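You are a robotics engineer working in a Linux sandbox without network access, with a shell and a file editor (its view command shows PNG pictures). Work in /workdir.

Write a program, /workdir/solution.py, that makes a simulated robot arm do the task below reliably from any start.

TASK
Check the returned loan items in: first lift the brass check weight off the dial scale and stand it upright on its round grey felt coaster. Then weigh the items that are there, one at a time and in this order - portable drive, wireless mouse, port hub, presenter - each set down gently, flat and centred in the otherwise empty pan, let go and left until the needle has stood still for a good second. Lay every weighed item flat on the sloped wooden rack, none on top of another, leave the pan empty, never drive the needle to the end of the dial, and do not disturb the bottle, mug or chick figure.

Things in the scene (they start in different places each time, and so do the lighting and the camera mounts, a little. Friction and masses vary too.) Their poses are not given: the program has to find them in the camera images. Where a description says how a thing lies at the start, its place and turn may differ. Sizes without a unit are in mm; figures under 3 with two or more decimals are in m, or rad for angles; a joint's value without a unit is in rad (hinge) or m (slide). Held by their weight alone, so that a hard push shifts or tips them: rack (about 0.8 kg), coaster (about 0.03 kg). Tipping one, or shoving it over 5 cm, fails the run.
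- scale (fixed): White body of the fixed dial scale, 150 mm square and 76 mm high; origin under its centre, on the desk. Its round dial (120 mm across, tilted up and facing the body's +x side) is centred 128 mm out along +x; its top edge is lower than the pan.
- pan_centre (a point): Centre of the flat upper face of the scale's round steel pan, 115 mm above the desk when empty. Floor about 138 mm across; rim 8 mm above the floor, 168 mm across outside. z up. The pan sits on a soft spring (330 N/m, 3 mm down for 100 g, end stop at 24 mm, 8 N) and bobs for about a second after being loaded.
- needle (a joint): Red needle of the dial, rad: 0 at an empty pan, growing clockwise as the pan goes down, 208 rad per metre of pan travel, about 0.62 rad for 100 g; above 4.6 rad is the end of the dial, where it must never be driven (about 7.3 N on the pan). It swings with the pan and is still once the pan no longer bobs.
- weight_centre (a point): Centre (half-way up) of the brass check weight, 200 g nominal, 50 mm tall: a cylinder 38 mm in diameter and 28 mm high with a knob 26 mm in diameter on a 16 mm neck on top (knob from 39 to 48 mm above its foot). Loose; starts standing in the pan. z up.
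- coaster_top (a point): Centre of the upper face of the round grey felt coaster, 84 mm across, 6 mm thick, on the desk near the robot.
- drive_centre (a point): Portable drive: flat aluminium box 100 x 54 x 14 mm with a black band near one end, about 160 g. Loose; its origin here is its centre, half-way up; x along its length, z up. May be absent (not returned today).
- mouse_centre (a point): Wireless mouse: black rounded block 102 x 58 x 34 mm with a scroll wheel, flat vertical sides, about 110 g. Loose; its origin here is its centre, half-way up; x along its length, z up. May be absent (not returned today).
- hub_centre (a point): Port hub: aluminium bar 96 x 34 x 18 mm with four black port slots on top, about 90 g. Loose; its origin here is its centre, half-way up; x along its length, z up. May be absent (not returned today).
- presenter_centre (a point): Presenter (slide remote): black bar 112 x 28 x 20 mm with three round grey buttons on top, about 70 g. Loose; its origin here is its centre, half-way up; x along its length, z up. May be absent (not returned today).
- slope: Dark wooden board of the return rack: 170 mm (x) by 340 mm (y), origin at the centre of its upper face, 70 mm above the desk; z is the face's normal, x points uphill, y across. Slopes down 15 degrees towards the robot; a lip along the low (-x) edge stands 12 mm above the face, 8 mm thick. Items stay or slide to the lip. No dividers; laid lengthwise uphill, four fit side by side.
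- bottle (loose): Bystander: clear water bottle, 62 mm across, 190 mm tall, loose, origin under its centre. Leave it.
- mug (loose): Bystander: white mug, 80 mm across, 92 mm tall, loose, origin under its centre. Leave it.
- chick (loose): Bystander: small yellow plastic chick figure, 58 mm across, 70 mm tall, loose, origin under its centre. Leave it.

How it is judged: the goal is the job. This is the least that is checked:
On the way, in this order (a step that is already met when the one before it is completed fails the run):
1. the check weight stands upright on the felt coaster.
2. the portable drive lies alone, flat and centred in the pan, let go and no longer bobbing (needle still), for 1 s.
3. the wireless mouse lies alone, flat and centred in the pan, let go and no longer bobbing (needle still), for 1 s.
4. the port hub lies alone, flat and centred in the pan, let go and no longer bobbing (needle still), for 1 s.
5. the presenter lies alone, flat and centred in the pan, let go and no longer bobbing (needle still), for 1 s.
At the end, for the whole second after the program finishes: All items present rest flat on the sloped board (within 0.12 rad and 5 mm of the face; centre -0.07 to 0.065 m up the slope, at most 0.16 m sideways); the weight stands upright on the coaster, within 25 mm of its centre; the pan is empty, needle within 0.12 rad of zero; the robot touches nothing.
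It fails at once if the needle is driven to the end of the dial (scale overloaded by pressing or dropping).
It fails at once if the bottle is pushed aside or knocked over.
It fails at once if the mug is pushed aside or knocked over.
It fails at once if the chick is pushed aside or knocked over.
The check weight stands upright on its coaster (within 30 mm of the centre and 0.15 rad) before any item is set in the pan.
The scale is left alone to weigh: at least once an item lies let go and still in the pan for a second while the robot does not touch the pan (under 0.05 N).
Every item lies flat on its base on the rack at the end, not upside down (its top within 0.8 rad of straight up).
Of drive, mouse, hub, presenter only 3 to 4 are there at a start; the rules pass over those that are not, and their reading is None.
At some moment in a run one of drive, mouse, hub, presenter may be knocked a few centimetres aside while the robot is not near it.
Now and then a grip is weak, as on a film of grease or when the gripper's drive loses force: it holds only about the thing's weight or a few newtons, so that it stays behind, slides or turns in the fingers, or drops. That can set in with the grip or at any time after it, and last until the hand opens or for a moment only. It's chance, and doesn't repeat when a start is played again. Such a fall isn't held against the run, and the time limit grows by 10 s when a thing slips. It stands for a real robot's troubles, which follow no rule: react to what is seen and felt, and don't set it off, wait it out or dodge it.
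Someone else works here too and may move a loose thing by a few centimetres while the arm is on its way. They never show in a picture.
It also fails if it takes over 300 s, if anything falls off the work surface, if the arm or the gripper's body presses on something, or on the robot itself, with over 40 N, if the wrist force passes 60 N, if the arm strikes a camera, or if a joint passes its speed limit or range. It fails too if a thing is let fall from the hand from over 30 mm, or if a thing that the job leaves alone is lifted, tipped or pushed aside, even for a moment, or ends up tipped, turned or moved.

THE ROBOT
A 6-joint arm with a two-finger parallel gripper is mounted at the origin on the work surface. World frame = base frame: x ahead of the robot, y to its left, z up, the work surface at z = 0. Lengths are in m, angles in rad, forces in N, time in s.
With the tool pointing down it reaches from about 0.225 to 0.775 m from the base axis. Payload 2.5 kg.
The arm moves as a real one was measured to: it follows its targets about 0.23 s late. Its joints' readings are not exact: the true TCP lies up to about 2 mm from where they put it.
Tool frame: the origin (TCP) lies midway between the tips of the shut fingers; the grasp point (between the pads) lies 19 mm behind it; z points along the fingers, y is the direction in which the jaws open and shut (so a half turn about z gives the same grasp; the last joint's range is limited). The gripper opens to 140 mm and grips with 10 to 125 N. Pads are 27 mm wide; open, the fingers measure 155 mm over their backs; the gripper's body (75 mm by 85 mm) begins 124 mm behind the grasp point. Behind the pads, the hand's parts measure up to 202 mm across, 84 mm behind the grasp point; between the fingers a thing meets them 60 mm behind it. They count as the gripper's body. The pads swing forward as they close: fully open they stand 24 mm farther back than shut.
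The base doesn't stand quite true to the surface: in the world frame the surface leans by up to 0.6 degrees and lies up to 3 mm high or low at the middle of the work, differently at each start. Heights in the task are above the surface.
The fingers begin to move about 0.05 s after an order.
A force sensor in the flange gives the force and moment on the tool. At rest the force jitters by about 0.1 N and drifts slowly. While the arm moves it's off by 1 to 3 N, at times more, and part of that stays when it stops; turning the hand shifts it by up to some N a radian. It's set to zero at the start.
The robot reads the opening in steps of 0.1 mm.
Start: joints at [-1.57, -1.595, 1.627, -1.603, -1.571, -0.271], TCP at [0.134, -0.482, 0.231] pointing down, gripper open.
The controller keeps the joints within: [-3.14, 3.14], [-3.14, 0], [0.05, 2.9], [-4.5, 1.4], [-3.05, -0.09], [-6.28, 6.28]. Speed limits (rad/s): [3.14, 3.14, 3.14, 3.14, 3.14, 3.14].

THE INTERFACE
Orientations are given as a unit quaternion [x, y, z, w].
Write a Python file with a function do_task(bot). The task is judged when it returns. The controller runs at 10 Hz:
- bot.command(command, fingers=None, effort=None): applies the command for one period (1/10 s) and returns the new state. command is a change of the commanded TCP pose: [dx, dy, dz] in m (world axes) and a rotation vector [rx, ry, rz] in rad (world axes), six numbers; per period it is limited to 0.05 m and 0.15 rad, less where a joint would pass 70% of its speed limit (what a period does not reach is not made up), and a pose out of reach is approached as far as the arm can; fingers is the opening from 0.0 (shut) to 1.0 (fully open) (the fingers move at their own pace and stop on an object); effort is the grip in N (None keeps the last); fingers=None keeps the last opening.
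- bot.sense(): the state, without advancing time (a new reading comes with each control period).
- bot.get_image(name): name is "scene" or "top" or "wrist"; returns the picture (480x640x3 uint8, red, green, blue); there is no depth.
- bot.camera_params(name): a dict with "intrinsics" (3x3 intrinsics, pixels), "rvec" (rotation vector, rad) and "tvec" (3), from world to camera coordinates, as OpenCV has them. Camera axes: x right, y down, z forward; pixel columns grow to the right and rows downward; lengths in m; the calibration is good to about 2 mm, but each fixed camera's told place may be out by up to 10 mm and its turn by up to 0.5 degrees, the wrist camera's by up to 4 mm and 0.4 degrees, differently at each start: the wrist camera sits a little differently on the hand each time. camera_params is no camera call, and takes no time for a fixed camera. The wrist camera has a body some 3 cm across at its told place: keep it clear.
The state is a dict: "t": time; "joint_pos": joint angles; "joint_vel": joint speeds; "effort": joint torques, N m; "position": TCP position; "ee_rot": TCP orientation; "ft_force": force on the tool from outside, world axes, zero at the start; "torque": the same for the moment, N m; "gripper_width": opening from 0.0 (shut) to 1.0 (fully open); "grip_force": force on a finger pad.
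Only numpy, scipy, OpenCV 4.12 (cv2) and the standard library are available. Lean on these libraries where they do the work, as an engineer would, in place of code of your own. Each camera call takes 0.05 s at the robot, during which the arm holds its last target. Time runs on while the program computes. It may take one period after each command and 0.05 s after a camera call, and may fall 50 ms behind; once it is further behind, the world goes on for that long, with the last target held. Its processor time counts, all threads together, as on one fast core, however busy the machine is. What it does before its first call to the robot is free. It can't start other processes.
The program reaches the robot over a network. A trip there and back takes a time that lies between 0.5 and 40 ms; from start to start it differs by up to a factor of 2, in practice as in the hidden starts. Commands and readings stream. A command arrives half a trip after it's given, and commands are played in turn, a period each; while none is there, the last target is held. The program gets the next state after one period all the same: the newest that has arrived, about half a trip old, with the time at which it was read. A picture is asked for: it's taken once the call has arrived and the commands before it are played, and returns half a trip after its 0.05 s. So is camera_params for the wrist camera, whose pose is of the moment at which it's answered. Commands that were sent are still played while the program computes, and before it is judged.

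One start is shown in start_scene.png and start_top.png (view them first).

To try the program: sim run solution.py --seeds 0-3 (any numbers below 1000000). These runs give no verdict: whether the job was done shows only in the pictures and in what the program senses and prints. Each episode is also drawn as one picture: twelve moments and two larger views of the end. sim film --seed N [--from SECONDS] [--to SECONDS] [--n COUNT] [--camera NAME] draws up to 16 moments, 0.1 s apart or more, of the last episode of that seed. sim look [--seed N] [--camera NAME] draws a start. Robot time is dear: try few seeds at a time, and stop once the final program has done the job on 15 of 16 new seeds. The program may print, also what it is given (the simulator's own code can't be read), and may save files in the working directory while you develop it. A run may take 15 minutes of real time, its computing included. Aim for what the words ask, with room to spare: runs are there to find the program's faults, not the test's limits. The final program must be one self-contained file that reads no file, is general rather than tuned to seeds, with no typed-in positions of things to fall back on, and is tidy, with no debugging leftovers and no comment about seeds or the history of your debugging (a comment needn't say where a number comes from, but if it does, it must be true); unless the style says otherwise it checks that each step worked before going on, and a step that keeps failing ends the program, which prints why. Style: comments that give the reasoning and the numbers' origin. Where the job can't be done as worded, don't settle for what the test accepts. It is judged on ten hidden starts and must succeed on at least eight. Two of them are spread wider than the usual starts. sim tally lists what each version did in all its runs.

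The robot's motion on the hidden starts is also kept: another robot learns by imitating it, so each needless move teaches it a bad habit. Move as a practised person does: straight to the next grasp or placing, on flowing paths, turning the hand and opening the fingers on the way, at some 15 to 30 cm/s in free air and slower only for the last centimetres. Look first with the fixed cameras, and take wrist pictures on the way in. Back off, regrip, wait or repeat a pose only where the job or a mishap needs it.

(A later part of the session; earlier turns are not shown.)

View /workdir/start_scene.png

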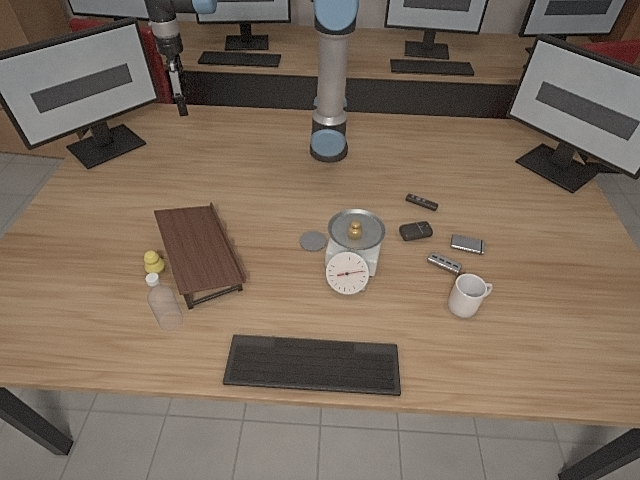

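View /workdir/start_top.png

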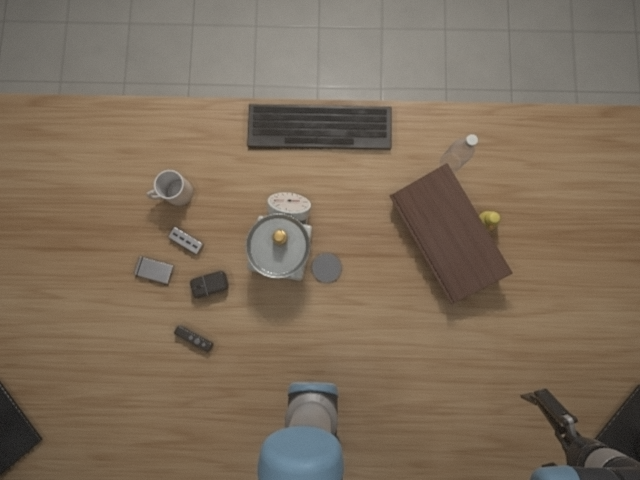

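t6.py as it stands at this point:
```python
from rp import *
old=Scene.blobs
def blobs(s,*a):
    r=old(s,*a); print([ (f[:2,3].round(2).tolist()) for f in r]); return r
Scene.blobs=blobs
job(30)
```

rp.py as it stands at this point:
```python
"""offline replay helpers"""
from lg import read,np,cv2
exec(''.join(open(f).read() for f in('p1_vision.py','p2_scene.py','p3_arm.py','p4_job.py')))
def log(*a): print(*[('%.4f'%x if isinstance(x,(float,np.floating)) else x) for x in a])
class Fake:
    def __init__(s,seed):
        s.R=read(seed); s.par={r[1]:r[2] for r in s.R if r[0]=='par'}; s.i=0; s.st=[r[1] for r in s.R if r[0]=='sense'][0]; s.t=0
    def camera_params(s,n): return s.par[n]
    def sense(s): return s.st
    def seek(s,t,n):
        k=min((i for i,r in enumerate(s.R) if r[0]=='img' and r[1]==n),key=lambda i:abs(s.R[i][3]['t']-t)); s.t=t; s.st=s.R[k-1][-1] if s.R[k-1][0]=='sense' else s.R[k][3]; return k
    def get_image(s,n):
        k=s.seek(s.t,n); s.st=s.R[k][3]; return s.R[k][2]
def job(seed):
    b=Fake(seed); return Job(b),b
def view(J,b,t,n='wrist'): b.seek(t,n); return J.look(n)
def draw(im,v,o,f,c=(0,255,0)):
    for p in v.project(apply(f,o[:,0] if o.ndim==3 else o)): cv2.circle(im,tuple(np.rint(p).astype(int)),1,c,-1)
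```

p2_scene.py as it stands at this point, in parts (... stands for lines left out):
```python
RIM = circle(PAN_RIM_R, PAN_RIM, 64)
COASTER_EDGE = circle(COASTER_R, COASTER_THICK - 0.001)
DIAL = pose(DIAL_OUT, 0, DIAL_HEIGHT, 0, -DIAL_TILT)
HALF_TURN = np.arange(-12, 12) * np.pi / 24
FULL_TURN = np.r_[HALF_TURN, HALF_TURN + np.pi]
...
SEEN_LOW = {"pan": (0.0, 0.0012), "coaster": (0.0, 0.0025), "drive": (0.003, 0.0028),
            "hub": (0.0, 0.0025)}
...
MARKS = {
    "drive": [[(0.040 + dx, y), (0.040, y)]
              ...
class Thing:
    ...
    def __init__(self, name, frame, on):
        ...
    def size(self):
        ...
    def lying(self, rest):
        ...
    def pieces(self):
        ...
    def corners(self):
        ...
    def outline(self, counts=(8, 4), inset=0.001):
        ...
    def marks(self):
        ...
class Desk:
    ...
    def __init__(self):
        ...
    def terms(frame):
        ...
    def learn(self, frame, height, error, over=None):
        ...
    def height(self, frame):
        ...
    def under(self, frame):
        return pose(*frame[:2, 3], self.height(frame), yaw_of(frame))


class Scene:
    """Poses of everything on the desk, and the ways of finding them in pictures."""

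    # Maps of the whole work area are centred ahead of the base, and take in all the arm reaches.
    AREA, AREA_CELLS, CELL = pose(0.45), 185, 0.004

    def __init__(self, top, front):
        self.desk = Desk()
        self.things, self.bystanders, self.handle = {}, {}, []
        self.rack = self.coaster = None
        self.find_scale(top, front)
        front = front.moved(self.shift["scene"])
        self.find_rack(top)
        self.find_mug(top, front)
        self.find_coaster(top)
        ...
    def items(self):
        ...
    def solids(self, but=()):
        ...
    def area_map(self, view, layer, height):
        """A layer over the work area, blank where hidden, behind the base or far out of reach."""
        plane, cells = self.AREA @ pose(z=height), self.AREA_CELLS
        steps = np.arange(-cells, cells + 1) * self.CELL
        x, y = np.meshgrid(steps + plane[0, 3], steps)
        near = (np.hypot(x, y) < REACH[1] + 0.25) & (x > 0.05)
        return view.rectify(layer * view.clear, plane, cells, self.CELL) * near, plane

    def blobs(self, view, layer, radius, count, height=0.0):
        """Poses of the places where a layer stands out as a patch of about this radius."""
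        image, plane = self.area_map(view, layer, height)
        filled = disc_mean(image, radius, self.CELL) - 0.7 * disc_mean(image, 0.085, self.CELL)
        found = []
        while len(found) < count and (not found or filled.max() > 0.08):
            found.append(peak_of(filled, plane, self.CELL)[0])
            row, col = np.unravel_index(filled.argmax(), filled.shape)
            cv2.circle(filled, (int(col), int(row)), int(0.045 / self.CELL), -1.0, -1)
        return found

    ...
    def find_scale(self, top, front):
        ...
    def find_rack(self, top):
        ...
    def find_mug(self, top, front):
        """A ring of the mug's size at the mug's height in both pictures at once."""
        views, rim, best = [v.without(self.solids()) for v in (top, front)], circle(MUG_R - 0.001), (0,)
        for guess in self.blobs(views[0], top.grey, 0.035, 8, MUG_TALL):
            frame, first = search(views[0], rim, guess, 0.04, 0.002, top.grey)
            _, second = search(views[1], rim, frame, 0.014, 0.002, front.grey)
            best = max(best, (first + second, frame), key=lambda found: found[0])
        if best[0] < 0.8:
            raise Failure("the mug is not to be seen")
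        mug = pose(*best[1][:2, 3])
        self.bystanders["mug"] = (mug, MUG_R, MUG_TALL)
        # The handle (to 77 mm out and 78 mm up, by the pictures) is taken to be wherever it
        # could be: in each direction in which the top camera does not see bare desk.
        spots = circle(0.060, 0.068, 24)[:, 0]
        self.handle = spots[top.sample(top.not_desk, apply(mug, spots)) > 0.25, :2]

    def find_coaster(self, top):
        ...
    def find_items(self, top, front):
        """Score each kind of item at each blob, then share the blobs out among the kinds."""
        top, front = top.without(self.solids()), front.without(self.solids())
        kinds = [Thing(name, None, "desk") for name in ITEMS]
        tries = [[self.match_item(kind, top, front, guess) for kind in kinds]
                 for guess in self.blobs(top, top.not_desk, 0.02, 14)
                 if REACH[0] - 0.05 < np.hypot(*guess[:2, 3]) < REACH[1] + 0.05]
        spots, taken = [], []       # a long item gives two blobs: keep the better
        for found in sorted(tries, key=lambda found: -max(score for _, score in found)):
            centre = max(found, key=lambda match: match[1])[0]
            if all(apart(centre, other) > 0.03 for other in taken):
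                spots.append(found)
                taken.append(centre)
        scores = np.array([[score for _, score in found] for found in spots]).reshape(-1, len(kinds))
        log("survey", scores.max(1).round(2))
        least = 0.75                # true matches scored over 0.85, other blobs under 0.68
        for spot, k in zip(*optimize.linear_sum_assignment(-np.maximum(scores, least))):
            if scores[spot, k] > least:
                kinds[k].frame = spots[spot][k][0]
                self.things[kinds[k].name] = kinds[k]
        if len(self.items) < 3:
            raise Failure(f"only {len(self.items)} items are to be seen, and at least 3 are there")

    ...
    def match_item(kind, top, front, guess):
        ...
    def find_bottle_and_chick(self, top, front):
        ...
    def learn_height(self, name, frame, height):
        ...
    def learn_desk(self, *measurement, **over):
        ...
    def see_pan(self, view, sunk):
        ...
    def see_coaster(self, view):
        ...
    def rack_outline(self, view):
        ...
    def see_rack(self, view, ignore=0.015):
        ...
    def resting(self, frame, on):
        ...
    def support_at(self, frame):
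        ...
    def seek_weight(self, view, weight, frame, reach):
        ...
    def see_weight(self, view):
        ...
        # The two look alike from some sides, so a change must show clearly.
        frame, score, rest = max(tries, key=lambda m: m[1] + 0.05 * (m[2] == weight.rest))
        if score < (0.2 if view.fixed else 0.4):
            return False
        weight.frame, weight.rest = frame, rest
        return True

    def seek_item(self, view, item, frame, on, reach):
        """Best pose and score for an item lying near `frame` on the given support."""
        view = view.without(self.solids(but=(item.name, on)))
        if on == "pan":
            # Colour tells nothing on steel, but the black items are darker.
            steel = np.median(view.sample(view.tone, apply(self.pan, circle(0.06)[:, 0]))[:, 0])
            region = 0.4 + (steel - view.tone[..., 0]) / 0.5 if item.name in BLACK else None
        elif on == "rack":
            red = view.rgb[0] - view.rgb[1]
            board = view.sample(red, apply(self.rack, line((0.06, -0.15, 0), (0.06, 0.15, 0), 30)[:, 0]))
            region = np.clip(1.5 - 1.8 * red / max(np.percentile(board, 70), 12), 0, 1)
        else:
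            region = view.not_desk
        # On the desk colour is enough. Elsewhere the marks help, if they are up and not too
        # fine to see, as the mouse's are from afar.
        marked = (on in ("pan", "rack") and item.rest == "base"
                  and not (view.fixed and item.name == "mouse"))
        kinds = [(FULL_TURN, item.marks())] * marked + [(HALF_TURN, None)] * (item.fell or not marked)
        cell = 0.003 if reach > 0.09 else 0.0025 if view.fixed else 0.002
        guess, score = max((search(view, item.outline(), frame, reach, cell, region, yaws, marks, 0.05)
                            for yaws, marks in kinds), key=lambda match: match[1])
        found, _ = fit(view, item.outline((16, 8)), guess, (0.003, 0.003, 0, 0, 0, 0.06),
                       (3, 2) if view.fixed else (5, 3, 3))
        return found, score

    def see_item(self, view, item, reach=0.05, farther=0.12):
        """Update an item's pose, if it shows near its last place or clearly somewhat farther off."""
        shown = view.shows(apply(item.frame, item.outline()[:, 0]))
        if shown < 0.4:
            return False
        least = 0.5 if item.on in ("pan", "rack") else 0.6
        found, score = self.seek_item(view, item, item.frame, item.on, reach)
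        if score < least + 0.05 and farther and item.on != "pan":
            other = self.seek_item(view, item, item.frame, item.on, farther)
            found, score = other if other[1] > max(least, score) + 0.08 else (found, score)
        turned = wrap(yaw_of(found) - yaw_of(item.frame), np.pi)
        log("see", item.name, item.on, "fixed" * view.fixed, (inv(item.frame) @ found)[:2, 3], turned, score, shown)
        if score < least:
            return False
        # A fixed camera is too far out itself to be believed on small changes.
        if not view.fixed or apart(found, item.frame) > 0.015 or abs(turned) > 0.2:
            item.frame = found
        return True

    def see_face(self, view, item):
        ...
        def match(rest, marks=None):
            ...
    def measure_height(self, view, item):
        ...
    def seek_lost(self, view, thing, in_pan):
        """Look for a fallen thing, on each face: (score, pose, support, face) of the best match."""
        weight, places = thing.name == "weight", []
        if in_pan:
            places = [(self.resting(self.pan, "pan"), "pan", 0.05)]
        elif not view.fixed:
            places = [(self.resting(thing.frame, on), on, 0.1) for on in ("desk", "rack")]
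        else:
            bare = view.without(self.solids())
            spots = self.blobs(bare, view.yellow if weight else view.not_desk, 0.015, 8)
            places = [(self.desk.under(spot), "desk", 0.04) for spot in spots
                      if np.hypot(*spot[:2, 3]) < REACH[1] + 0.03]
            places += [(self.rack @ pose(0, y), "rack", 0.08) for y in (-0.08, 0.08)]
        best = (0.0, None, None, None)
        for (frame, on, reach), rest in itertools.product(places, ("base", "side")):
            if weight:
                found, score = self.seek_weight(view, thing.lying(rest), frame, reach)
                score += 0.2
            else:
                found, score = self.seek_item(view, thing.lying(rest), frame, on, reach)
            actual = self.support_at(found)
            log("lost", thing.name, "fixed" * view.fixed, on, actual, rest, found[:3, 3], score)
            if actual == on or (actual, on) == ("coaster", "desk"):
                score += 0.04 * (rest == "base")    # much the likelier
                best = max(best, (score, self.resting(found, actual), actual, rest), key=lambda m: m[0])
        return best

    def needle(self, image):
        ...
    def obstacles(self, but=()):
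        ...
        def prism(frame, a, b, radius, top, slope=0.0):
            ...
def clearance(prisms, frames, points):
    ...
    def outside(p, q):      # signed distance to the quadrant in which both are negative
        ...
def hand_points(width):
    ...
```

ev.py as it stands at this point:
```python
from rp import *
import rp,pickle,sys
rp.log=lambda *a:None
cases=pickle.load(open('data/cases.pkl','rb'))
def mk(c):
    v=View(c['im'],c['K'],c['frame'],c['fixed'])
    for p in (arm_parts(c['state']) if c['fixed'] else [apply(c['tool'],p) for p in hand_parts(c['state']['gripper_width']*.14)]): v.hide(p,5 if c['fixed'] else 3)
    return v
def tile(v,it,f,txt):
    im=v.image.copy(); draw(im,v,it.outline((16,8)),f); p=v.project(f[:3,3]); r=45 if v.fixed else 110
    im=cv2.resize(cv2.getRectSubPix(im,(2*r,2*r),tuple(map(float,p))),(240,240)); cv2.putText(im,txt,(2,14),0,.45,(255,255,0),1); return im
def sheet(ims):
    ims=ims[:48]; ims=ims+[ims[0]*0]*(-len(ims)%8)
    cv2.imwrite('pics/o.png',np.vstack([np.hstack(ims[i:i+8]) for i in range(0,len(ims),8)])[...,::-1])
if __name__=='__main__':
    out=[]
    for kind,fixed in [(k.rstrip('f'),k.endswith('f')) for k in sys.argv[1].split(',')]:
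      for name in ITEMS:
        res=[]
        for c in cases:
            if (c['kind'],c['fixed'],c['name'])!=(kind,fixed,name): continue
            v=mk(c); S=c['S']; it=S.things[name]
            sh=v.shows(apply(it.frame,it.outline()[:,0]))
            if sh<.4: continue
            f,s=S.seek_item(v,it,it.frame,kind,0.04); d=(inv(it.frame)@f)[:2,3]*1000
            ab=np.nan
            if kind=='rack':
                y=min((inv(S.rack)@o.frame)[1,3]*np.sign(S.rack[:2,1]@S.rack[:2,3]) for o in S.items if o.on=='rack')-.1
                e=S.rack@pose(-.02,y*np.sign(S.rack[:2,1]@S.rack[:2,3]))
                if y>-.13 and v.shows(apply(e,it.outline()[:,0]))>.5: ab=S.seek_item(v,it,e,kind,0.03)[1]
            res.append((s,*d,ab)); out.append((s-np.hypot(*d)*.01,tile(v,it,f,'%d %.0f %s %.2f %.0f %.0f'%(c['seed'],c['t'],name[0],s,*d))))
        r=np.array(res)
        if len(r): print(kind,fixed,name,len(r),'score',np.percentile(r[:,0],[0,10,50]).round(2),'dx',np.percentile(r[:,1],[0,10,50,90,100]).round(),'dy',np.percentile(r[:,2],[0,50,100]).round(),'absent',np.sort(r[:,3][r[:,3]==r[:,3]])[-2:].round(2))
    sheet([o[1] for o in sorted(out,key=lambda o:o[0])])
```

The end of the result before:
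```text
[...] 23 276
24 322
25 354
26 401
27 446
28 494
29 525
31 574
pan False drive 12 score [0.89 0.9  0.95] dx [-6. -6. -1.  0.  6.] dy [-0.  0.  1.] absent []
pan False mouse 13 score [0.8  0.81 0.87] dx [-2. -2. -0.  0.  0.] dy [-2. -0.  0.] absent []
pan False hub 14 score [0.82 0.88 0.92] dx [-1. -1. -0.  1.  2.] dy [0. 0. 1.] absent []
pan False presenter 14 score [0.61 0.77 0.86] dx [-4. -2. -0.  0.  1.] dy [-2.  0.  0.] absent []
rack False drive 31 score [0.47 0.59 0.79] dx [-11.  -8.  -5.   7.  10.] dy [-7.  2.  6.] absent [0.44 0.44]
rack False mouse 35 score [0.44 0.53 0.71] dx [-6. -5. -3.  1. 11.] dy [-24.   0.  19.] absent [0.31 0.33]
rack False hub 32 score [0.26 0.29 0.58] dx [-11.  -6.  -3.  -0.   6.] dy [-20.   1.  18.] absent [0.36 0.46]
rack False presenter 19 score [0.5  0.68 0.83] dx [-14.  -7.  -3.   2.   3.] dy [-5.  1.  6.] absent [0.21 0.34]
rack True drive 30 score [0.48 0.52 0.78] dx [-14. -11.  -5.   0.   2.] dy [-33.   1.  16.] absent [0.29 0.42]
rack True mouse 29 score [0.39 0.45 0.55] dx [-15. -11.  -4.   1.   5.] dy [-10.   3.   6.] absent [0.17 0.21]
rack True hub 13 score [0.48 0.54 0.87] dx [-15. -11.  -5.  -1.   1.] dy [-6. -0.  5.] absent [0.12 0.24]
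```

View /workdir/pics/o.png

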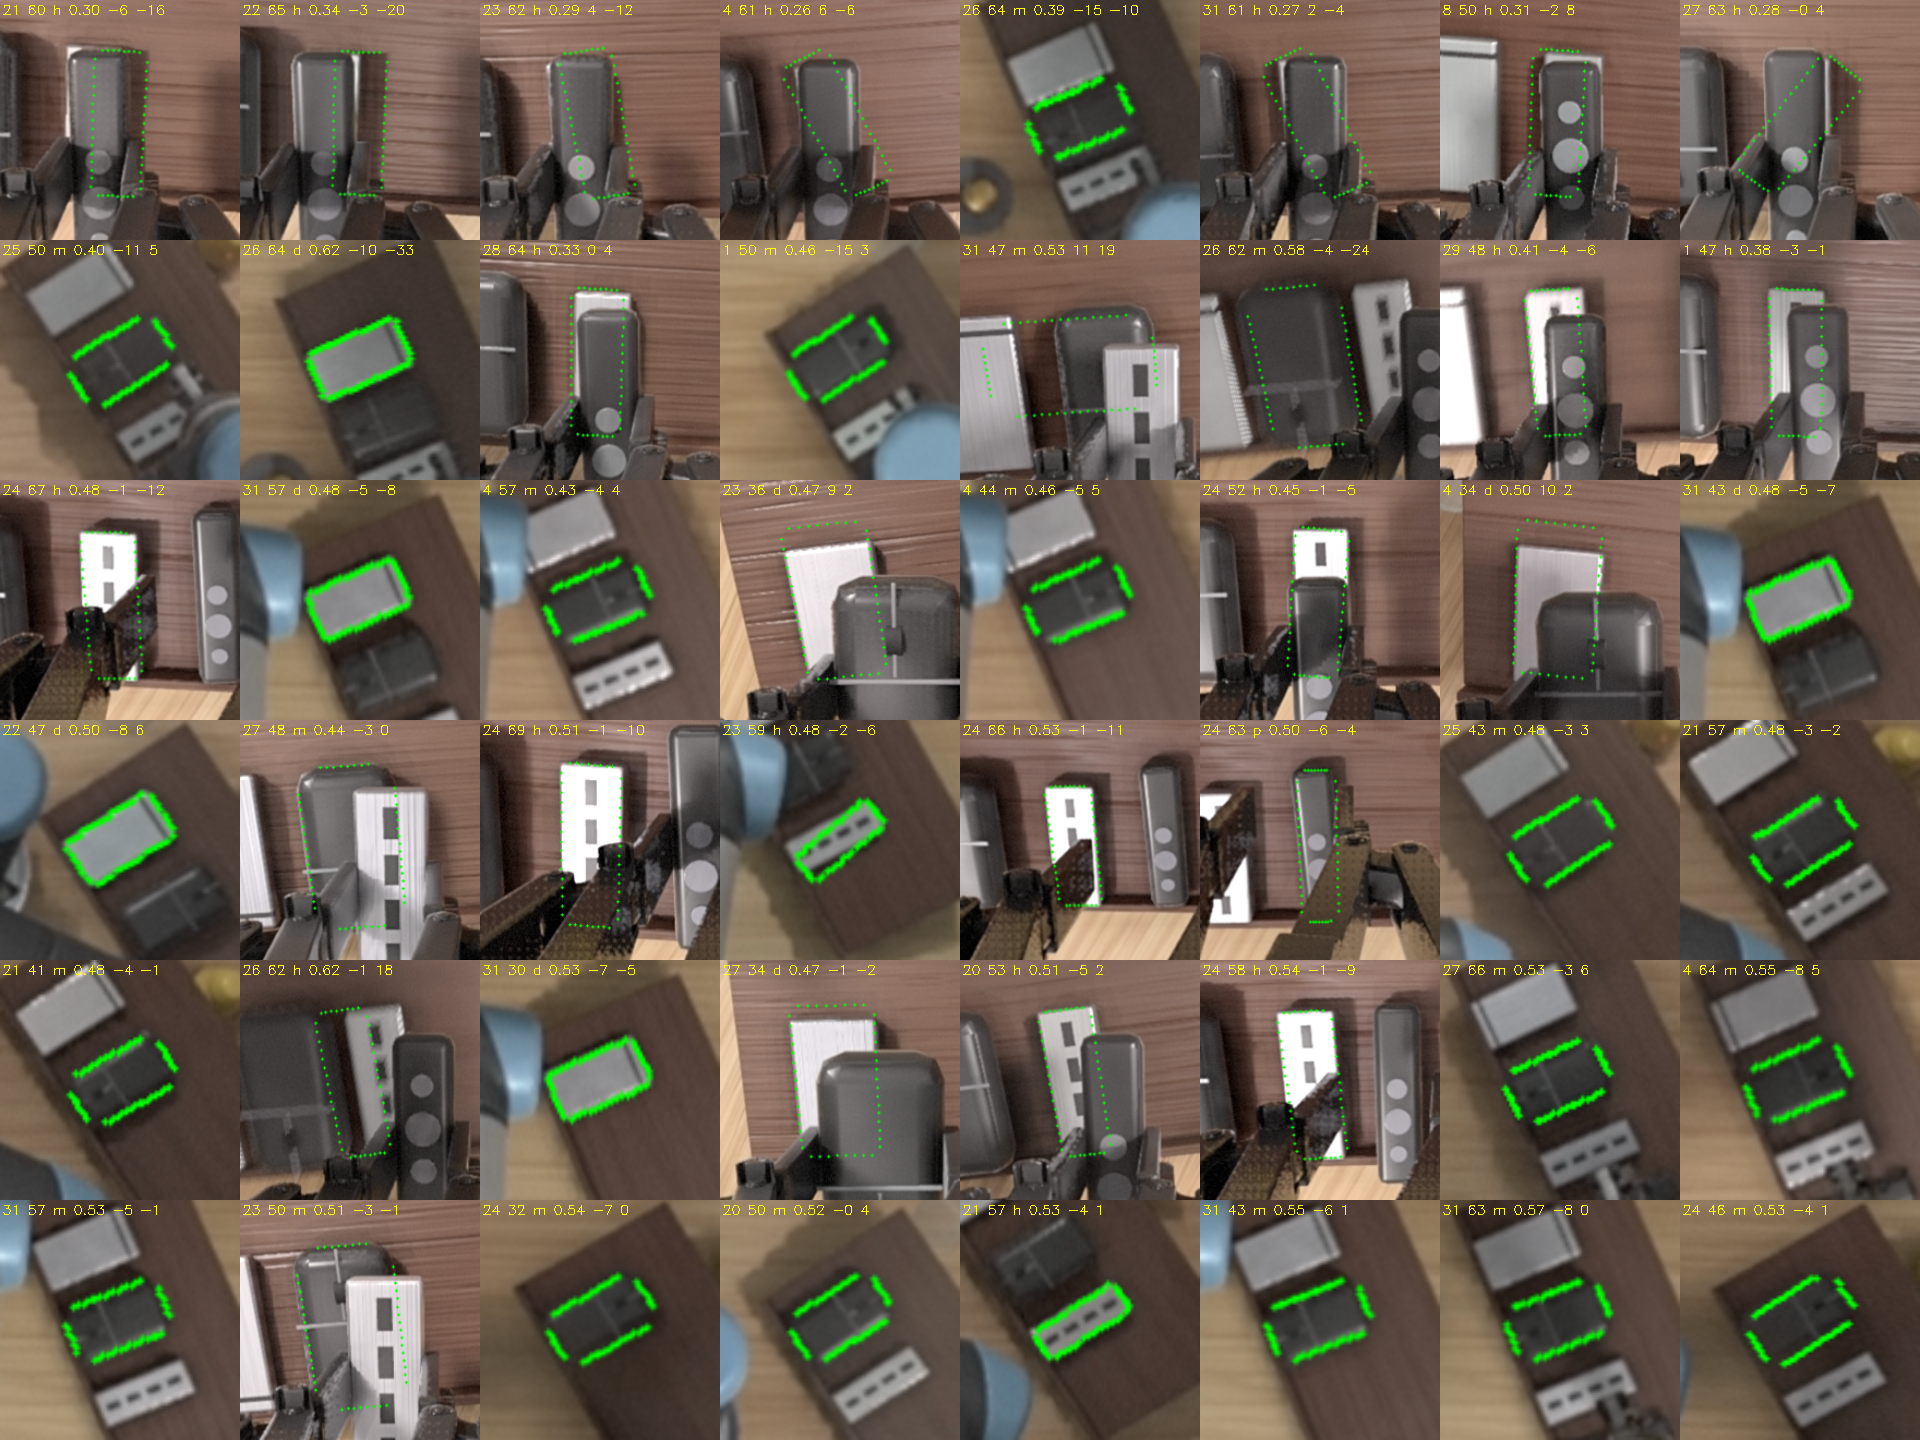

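```bash
cd /workdir && python3 - <<'E'
s=open('p2_scene.py').read()
s=s.replace('''        filled = disc_mean(image, radius, self.CELL) - 0.7 * disc_mean(image, 0.085, self.CELL)
''','''        filled = disc_mean(image, radius, self.CELL) - 0.7 * disc_mean(image, 0.085, self.CELL)
        filled[self.AREA_RADII > farthest] = -1.0
''').replace('''    def blobs(self, view, layer, radius, count, height=0.0):''','''    def blobs(self, view, layer, radius, count, height=0.0, farthest=REACH[1] + 0.05):''')
s=s.replace('''    AREA, AREA_CELLS, CELL = pose(0.45), 185, 0.004
''','''    AREA, AREA_CELLS, CELL = pose(0.45), 185, 0.004
    AREA_Y, AREA_X = np.mgrid[-AREA_CELLS:AREA_CELLS + 1, -AREA_CELLS:AREA_CELLS + 1] * CELL
    AREA_RADII = np.hypot(AREA_X + AREA[0, 3], AREA_Y)
    WORK_AREA = (AREA_RADII < REACH[1] + 0.25) & (AREA_X + AREA[0, 3] > 0.05)
''')
s=s.replace('''        plane, cells = self.AREA @ pose(z=height), self.AREA_CELLS
        steps = np.arange(-cells, cells + 1) * self.CELL
        x, y = np.meshgrid(steps + plane[0, 3], steps)
        near = (np.hypot(x, y) < REACH[1] + 0.25) & (x > 0.05)
        return view.rectify(layer * view.clear, plane, cells, self.CELL) * near, plane
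''','''        plane = self.AREA @ pose(z=height)
        image = view.rectify(layer * view.clear, plane, self.AREA_CELLS, self.CELL)
        return image * self.WORK_AREA, plane
''')
s=s.replace("self.blobs(views[0], top.grey, 0.035, 8, MUG_TALL)","self.blobs(views[0], top.grey, 0.035, 10, MUG_TALL, np.inf)")
s=s.replace('''                 for guess in self.blobs(top, top.not_desk, 0.02, 14)
                 if REACH[0] - 0.05 < np.hypot(*guess[:2, 3]) < REACH[1] + 0.05]''','''                 for guess in self.blobs(top, top.not_desk, 0.02, 18)]''')
s=s.replace('''            places = [(self.desk.under(spot), "desk", 0.04) for spot in spots
                      if np.hypot(*spot[:2, 3]) < REACH[1] + 0.03]''','''            places = [(self.desk.under(spot), "desk", 0.04) for spot in spots]''')
a=s.index('''            red = view.rgb[0] - view.rgb[1]
            board'''); b=s.index('''        else:
            region = view.not_desk''')
s=s[:a]+'''            region = self.unlike_board(view, item)
'''+s[b:]
s=s.replace('''    def seek_item(self''','''    def unlike_board(self, view, item):
        """1 where the picture has the item's look rather than that of the rack's red wood."""
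        spots = apply(self.rack, line((0.06, -0.15, 0), (0.06, 0.15, 0), 30)[:, 0])
        red, bright = view.rgb[0] - view.rgb[1], view.tone[..., 0]
        board_red = max(np.percentile(view.sample(red, spots), 70), 10)
        brighter = bright - np.percentile(view.sample(bright, spots), 60)
        # Glare leaves the wood's red as it is, while shadow dims it along with the rest.
        plain = np.clip(1.5 - 1.8 * red / board_red / np.exp(np.clip(brighter, -0.7, 0)), 0, 1)
        pale = np.clip(brighter / 0.3, 0, 1)
        if item.name not in BLACK:
            return plain * pale
        return plain * (1 - pale) if view.fixed else plain      # from close by black may gleam

    def seek_item(self''')
s=s.replace('''        # On the desk colour is enough. Elsewhere the marks help, if they are up and not too
        # fine to see, as the mouse's are from afar.
        marked = (on in ("pan", "rack") and item.rest == "base"
                  and not (view.fixed and item.name == "mouse"))
''','''        # On the desk colour is enough. Elsewhere the marks help, if they are up and seen from near.
        marked = on in ("pan", "rack") and item.rest == "base" and not view.fixed
''')
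s=s.replace('''        shown = view.shows(apply(item.frame, item.outline()[:, 0]))
        if shown < 0.4:''','''        shown = self.shown(view, item)
        if shown < 0.45:''')
s=s.replace('''    def see_item(self''','''    def shown(self, view, item):
        """The share of an item's outline that neither the robot nor what it holds would hide."""
        held = [apply(t.frame, t.corners()) for t in self.things.values() if t.on == "hand"]
        return view.without(held).shows(apply(item.frame, item.outline()[:, 0]))

    def see_item(self''')
open('p2_scene.py','w').write(s)
E
sed -i 's/sh=v.shows(apply(it.frame,it.outline()\[:,0\]))/sh=S.shown(v,it)/; s/if sh<.4:/if sh<.45:/' ev.py; python3 t6.py | tail -3; python3 ev.py pan,rack,rackf,desk,deskf
```

View /workdir/pics/o.png

```text
[[0.51, 0.2], [0.47, 0.24], [0.37, 0.13], [0.41, 0.14], [0.39, 0.44], [0.4, 0.4], [0.75, 0.35], [0.38, 0.17], [0.37, 0.48], [0.49, -0.01]]
survey [1.07 1.06 1.05 0.56 0.43]
cap 0.2607
pan False drive 12 score [0.89 0.9  0.95] dx [-6. -6. -1.  0.  6.] dy [-0.  0.  1.] absent []
pan False mouse 13 score [0.8  0.81 0.87] dx [-2. -2. -0.  0.  0.] dy [-2. -0.  0.] absent []
pan False hub 14 score [0.82 0.88 0.92] dx [-1. -1. -0.  1.  2.] dy [0. 0. 1.] absent []
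pan False presenter 14 score [0.61 0.77 0.86] dx [-4. -2. -0.  0.  1.] dy [-2.  0.  0.] absent []
rack False drive 31 score [0.48 0.63 0.8 ] dx [-11.  -7.  -5.   6.  10.] dy [-7.  2.  6.] absent [0.42 0.42]
rack False mouse 35 score [0.47 0.54 0.73] dx [-6. -5. -3. -0.  2.] dy [-24.   0.   4.] absent [0.31 0.32]
rack False hub 23 score [0.41 0.53 0.82] dx [-11.  -7.  -4.  -1.   0.] dy [-11.   1.   3.] absent [0.36 0.45]
rack False presenter 19 score [0.51 0.71 0.86] dx [-14.  -7.  -3.  -1.   2.] dy [-5.  1.  5.] absent [0.23 0.34]
rack True drive 27 score [0.54 0.65 1.  ] dx [-14. -12.  -4.   0.   3.] dy [-33.   1.  16.] absent [0.14 0.22]
rack True mouse 29 score [0.36 0.42 0.59] dx [-15. -14.  -5.   1.   6.] dy [-3.  3.  7.] absent [0.13 0.21]
rack True hub 12 score [0.61 0.67 0.96] dx [-15. -12.  -5.  -1.   1.] dy [-3. -1.  5.] absent [0.11 0.28]
desk False drive 22 score [0.74 0.96 1.  ] dx [-8. -5. -0.  1.  2.] dy [-4.  0.  7.] absent []
desk False mouse 24 score [0.85 0.92 1.  ] dx [-2. -1. -0.  4. 11.] dy [-2.  0.  8.] absent []
desk False hub 28 score [0.72 0.75 0.96] dx [-7. -2. -0.  1.  4.] dy [-4. -0.  6.] absent []
desk False presenter 27 score [0.64 0.69 0.91] dx [-4. -3.  0.  1.  6.] dy [-8.  0.  7.] absent []
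desk True mouse 17 score [0.57 0.75 0.95] dx [-1. -1. -0.  0.  1.] dy [-1. -0.  1.] absent []
desk True hub 46 score [0.49 0.89 0.96] dx [-27.  -1.  -0.   1.   2.] dy [-38.  -0.   3.] absent []
desk True presenter 63 score [0.3  0.81 0.96] dx [-51.  -2.  -0.   1.  22.] dy [-32.  -0.  40.] absent []
```

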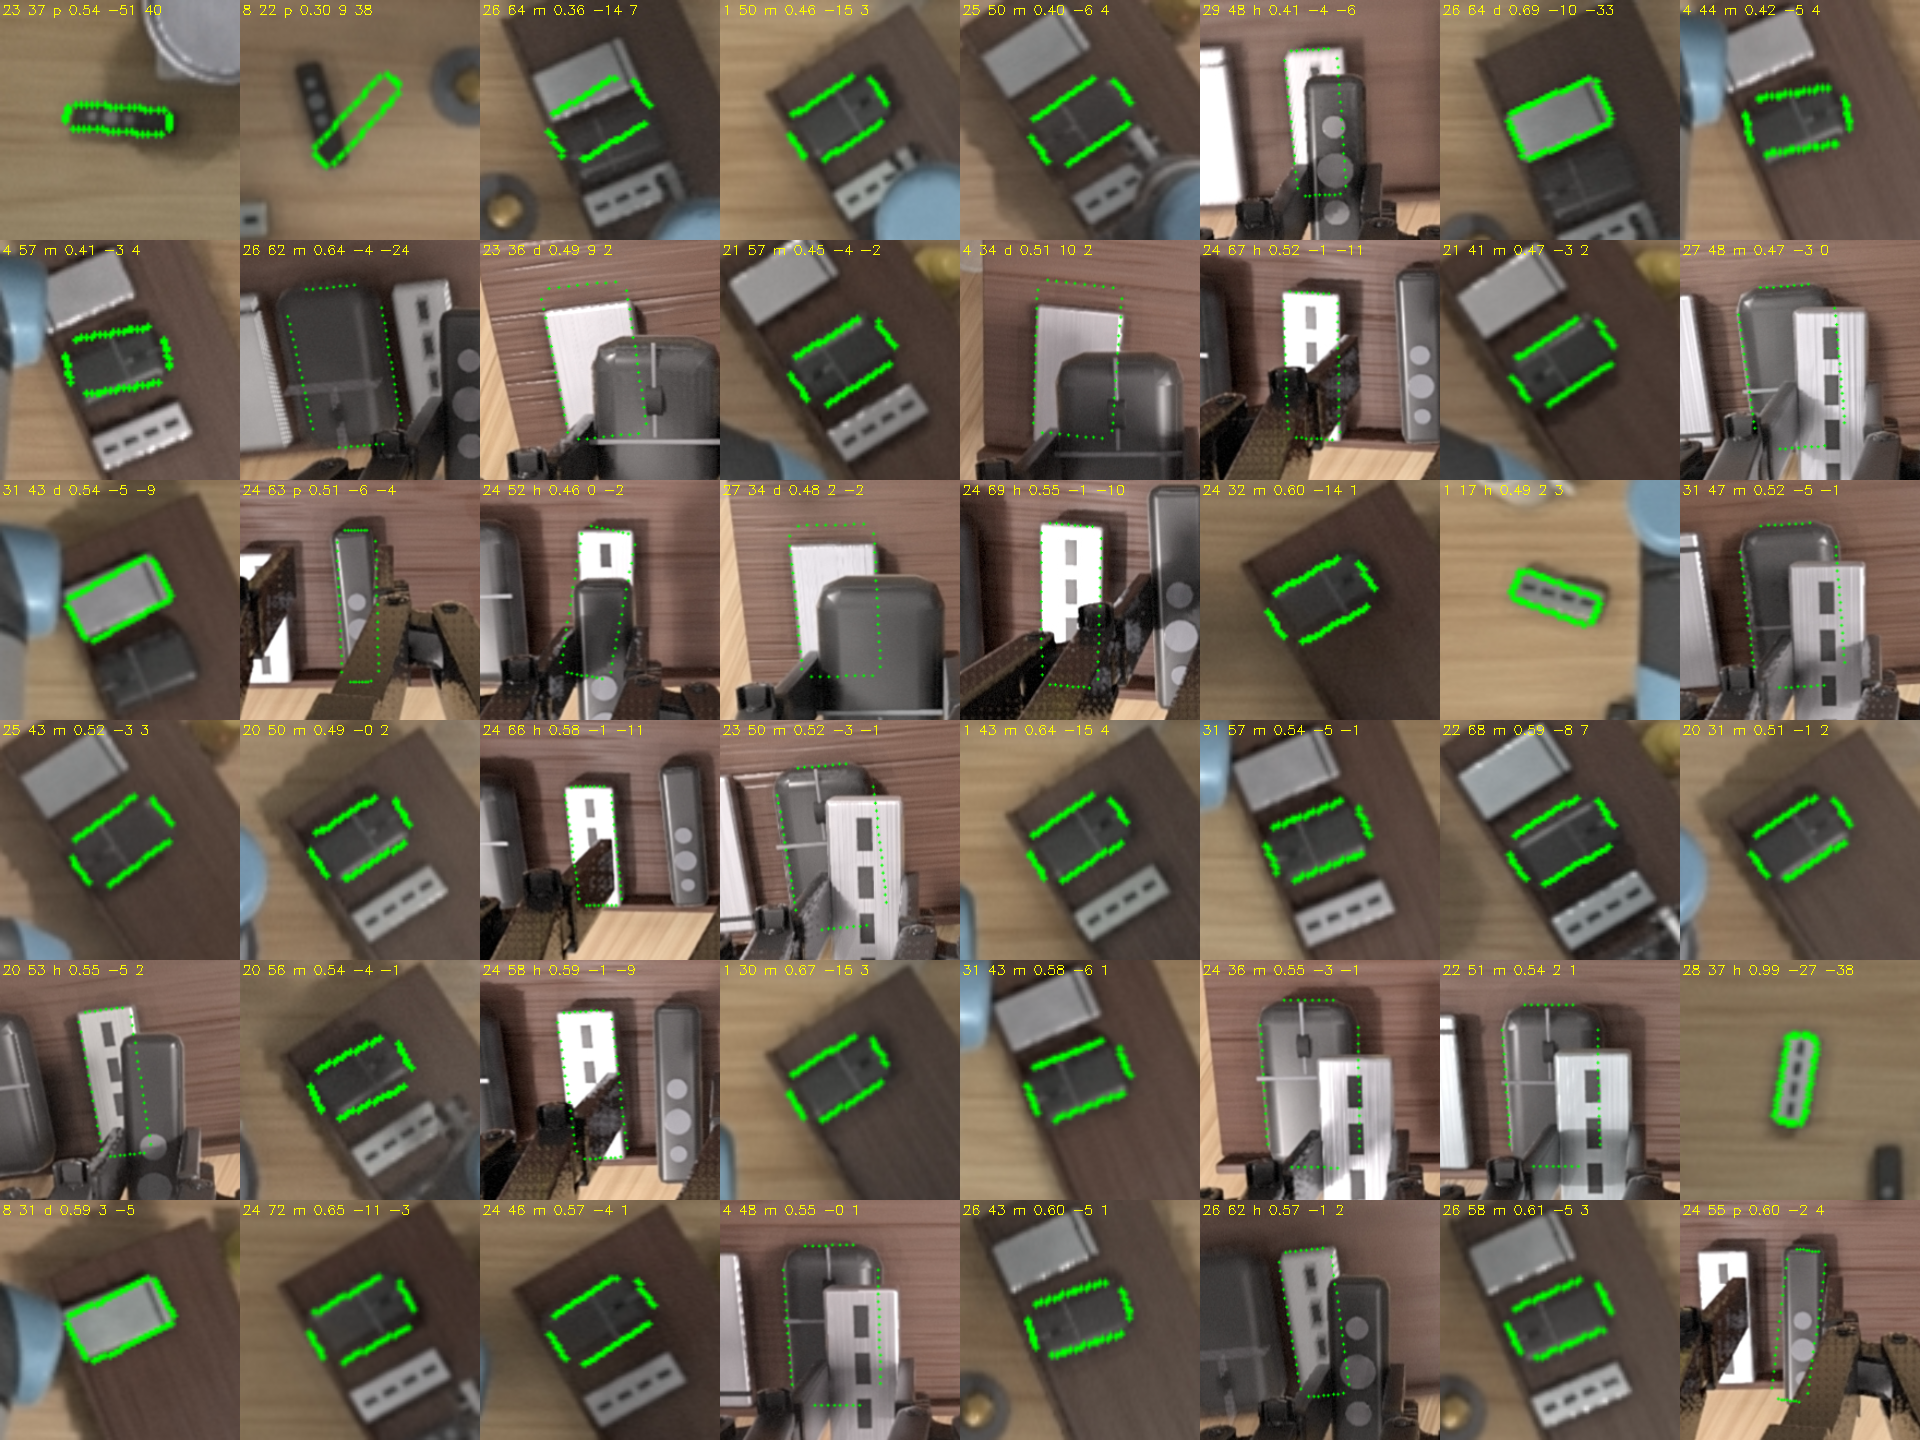

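```bash
cd /workdir && cat > evh.py <<'E'
from ev import *
import io,contextlib
res=collections.defaultdict(list); ims=[]
for c in cases:
    if c['kind']!='hold': continue
    J=Job.__new__(Job); J.scene=c['S']; J.held=J.scene.things[c['name']]; J.in_hand=c['in_hand']; J.held_width=c['width']; J.pictured=c['tool']
    L=[]; rp.log=lambda *a:L.append(a); v=mk(c)
    with contextlib.redirect_stdout(io.StringIO()) as o: J.check_hold(v)
    t=L[0][2]; res[c['name']].append((t[0][0],t[0][2]*1000,len(t)))
    if o.getvalue() or len(t)>1 or abs(t[0][2])>.003:
        print(c['seed'],c['t'],c['name'],o.getvalue().strip(),[(float(a),b,float(d)) for a,b,d in t]); ims.append(tile(v,J.held,c['tool']@J.in_hand,'%d %.0f'%(c['seed'],c['t'])))
for k,r in res.items(): print(k,np.percentile(r,[0,10,50,100],axis=0).round(2).T.tolist())
sheet(ims)
E
python3 evh.py; grep -n -B3 -A8 "moved in" logs/s22.txt | cut -c1-330
```

View /workdir/pics/o.png

```text
4 54.87 presenter  [(0.66, 0, 0.0), (0.53, -0.25, 0.002), (0.58, 0.25, 0.002), (0.48, -0.5, 0.006), (0.6, 0.5, -0.0), (0.46, -0.8, -0.004), (0.52, 0.8, 0.014)]
4 61.28 presenter  [(0.65, 0, -0.002), (0.54, -0.25, 0.0), (0.53, 0.25, -0.006), (0.45, -0.5, 0.012), (0.45, 0.5, -0.0), (0.38, -0.8, -0.004), (0.41, 0.8, -0.01)]
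8 14.53 drive the drive has moved in the fingers [(0.95, 0, 0.006)]
8 20.45 drive the drive has moved in the fingers [(0.97, 0, 0.006)]
8 43.22 presenter  [(0.77, 0, -0.004)]
20 47.39 presenter the presenter has moved in the fingers [(0.69, 0, -0.006), (0.21, -0.25, 0.002), (0.37, 0.25, 0.012), (0.19, -0.5, -0.006), (0.62, 0.5, 0.004), (0.15, -0.8, -0.004), (0.27, 0.8, 0.0)]
21 54.08 presenter  [(0.71, 0, 0.002), (0.56, -0.25, -0.002), (0.61, 0.25, 0.0), (0.56, -0.5, 0.01), (0.59, 0.5, -0.002), (0.44, -0.8, -0.002), (0.57, 0.8, 0.008)]
21 60.11 presenter the presenter has moved in the fingers [(0.59, 0, -0.006), (0.54, -0.25, 0.008), (0.45, 0.25, 0.002), (0.57, -0.5, 0.006), (0.52, 0.5, 0.0), (0.39, -0.8, -0.004), (0.48, 0.8, 0.0)]
22 65.2 presenter the presenter has moved in the fingers [(0.62, 0, 0.002), (0.54, -0.25, -0.002), (0.51, 0.25, 0.0), (0.56, -0.5, 0.008), (0.65, 0.5, 0.002), (0.41, -0.8, 0.0), (0.62, 0.8, 0.014)]
24 43.62 presenter  [(0.49, 0, -0.0), (0.39, -0.25, -0.0), (0.38, 0.25, 0.0), (0.44, -0.5, 0.006), (0.39, 0.5, -0.002), (0.35, -0.8, -0.014), (0.42, 0.8, 0.002)]
24 52.34 presenter  [(0.57, 0, 0.0), (0.44, -0.25, 0.002), (0.45, 0.25, -0.002), (0.48, -0.5, 0.012), (0.41, 0.5, -0.0), (0.36, -0.8, 0.002), (0.38, 0.8, -0.004)]
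24 60.52 presenter  [(0.56, 0, -0.0), (0.45, -0.25, 0.004), (0.43, 0.25, -0.002), (0.49, -0.5, 0.012), (0.43, 0.5, -0.004), (0.38, -0.8, 0.002), (0.5, 0.8, -0.002)]
24 68.87 presenter the presenter has moved in the fingers [(0.61, 0, -0.006), (0.5, -0.25, 0.0), (0.48, 0.25, -0.006), (0.51, -0.5, 0.006), (0.53, 0.5, -0.008), (0.46, -0.8, 0.016), (0.51, 0.8, -0.012)]
27 13.83 drive  [(0.9, 0, 0.004)]
27 21.72 drive  [(0.87, 0, -0.004)]
28 57.41 presenter  [(0.66, 0, 0.0), (0.55, -0.25, -0.002), (0.54, 0.25, 0.0), (0.45, -0.5, 0.006), (0.58, 0.5, -0.0), (0.47, -0.8, -0.004), (0.6, 0.8, 0.014)]
28 63.81 presenter  [(0.69, 0, 0.004), (0.54, -0.25, -0.002), (0.53, 0.25, 0.0), (0.63, -0.5, 0.006), (0.46, 0.5, 0.0), (0.48, -0.8, 0.0), (0.57, 0.8, 0.014)]
29 41.81 presenter  [(0.78, 0, -0.004)]
29 47.98 presenter the presenter has moved in the fingers [(0.79, 0, -0.008)]
31 33.83 mouse  [(0.71, 0, -0.002), (0.63, -0.25, -0.014), (0.49, 0.25, -0.006), (0.63, -0.5, -0.01), (0.43, 0.5, -0.01), (0.65, -0.8, -0.004), (0.37, 0.8, 0.006)]
31 60.49 presenter  [(0.7, 0, -0.004), (0.57, -0.25, -0.002), (0.57, 0.25, 0.0), (0.56, -0.5, 0.01), (0.59, 0.5, -0.002), (0.45, -0.8, -0.004), (0.53, 0.8, 0.006)]
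mouse [[0.71, 0.74, 0.8, 0.93], [-2.0, -2.0, -2.0, 0.0], [1.0, 1.0, 1.0, 7.0]]
hub [[0.86, 0.87, 0.9, 0.92], [0.0, 0.0, 0.0, 2.0], [1.0, 1.0, 1.0, 1.0]]
presenter [[0.49, 0.58, 0.72, 0.86], [-8.0, -6.0, 0.0, 4.0], [1.0, 1.0, 1.0, 7.0]]
drive [[0.76, 0.8, 0.96, 0.98], [-4.0, -1.8, 0.0, 6.0], [1.0, 1.0, 1.0, 1.0]]
153- 63.29 grip presenter 0.0270 17.5461 [ 0.5463 -0.1185  0.1168]
154- 63.29 route 0.0300 0.0700 0.0700 0.0250
155- 65.20 hold presenter [(0.66, 0, np.float64(0.006)), (0.42, -0.25, np.float64(-0.002)), (0.56, 0.25, np.float64(0.012)), (0.64, -0.5, np.float64(0.014)), (0.61, 0.5, np.float64(0.0)), (0.36, -0.8, np.float64(0.004)), (0.55, 0.8, np.float64(0.006))]
156: 65.20 PRINT the presenter has moved in the fingers
157- 65.20 rack  [ 0.0001 -0.0004] -0.0018 0.5281 0.9977
158- 65.29 see mouse rack  [-0.0002 -0.0048] -0.0065 0.6501 0.7917
159- 65.29 see hub rack  [-0.0035  0.0214] 0.0354 0.3374 0.6250
160- 65.29 aim 0.0962 [-0.0033  0.0049 -0.0016] -0.0018 0.0169 -0.1119
161- 68.02 see presenter rack  [-0.0046  0.0024] 0.0161 0.7007 0.6667
162- 68.08 rack fixed [-0.004   0.0026] -0.0001 0.5564 1.0000
163- 68.12 see drive rack fixed [-0.0031  0.002 ] -0.0016 0.8164 1.0000
164- 68.12 see mouse rack fixed [-0.0061  0.0035] -0.0186 0.6257 1.0000
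```

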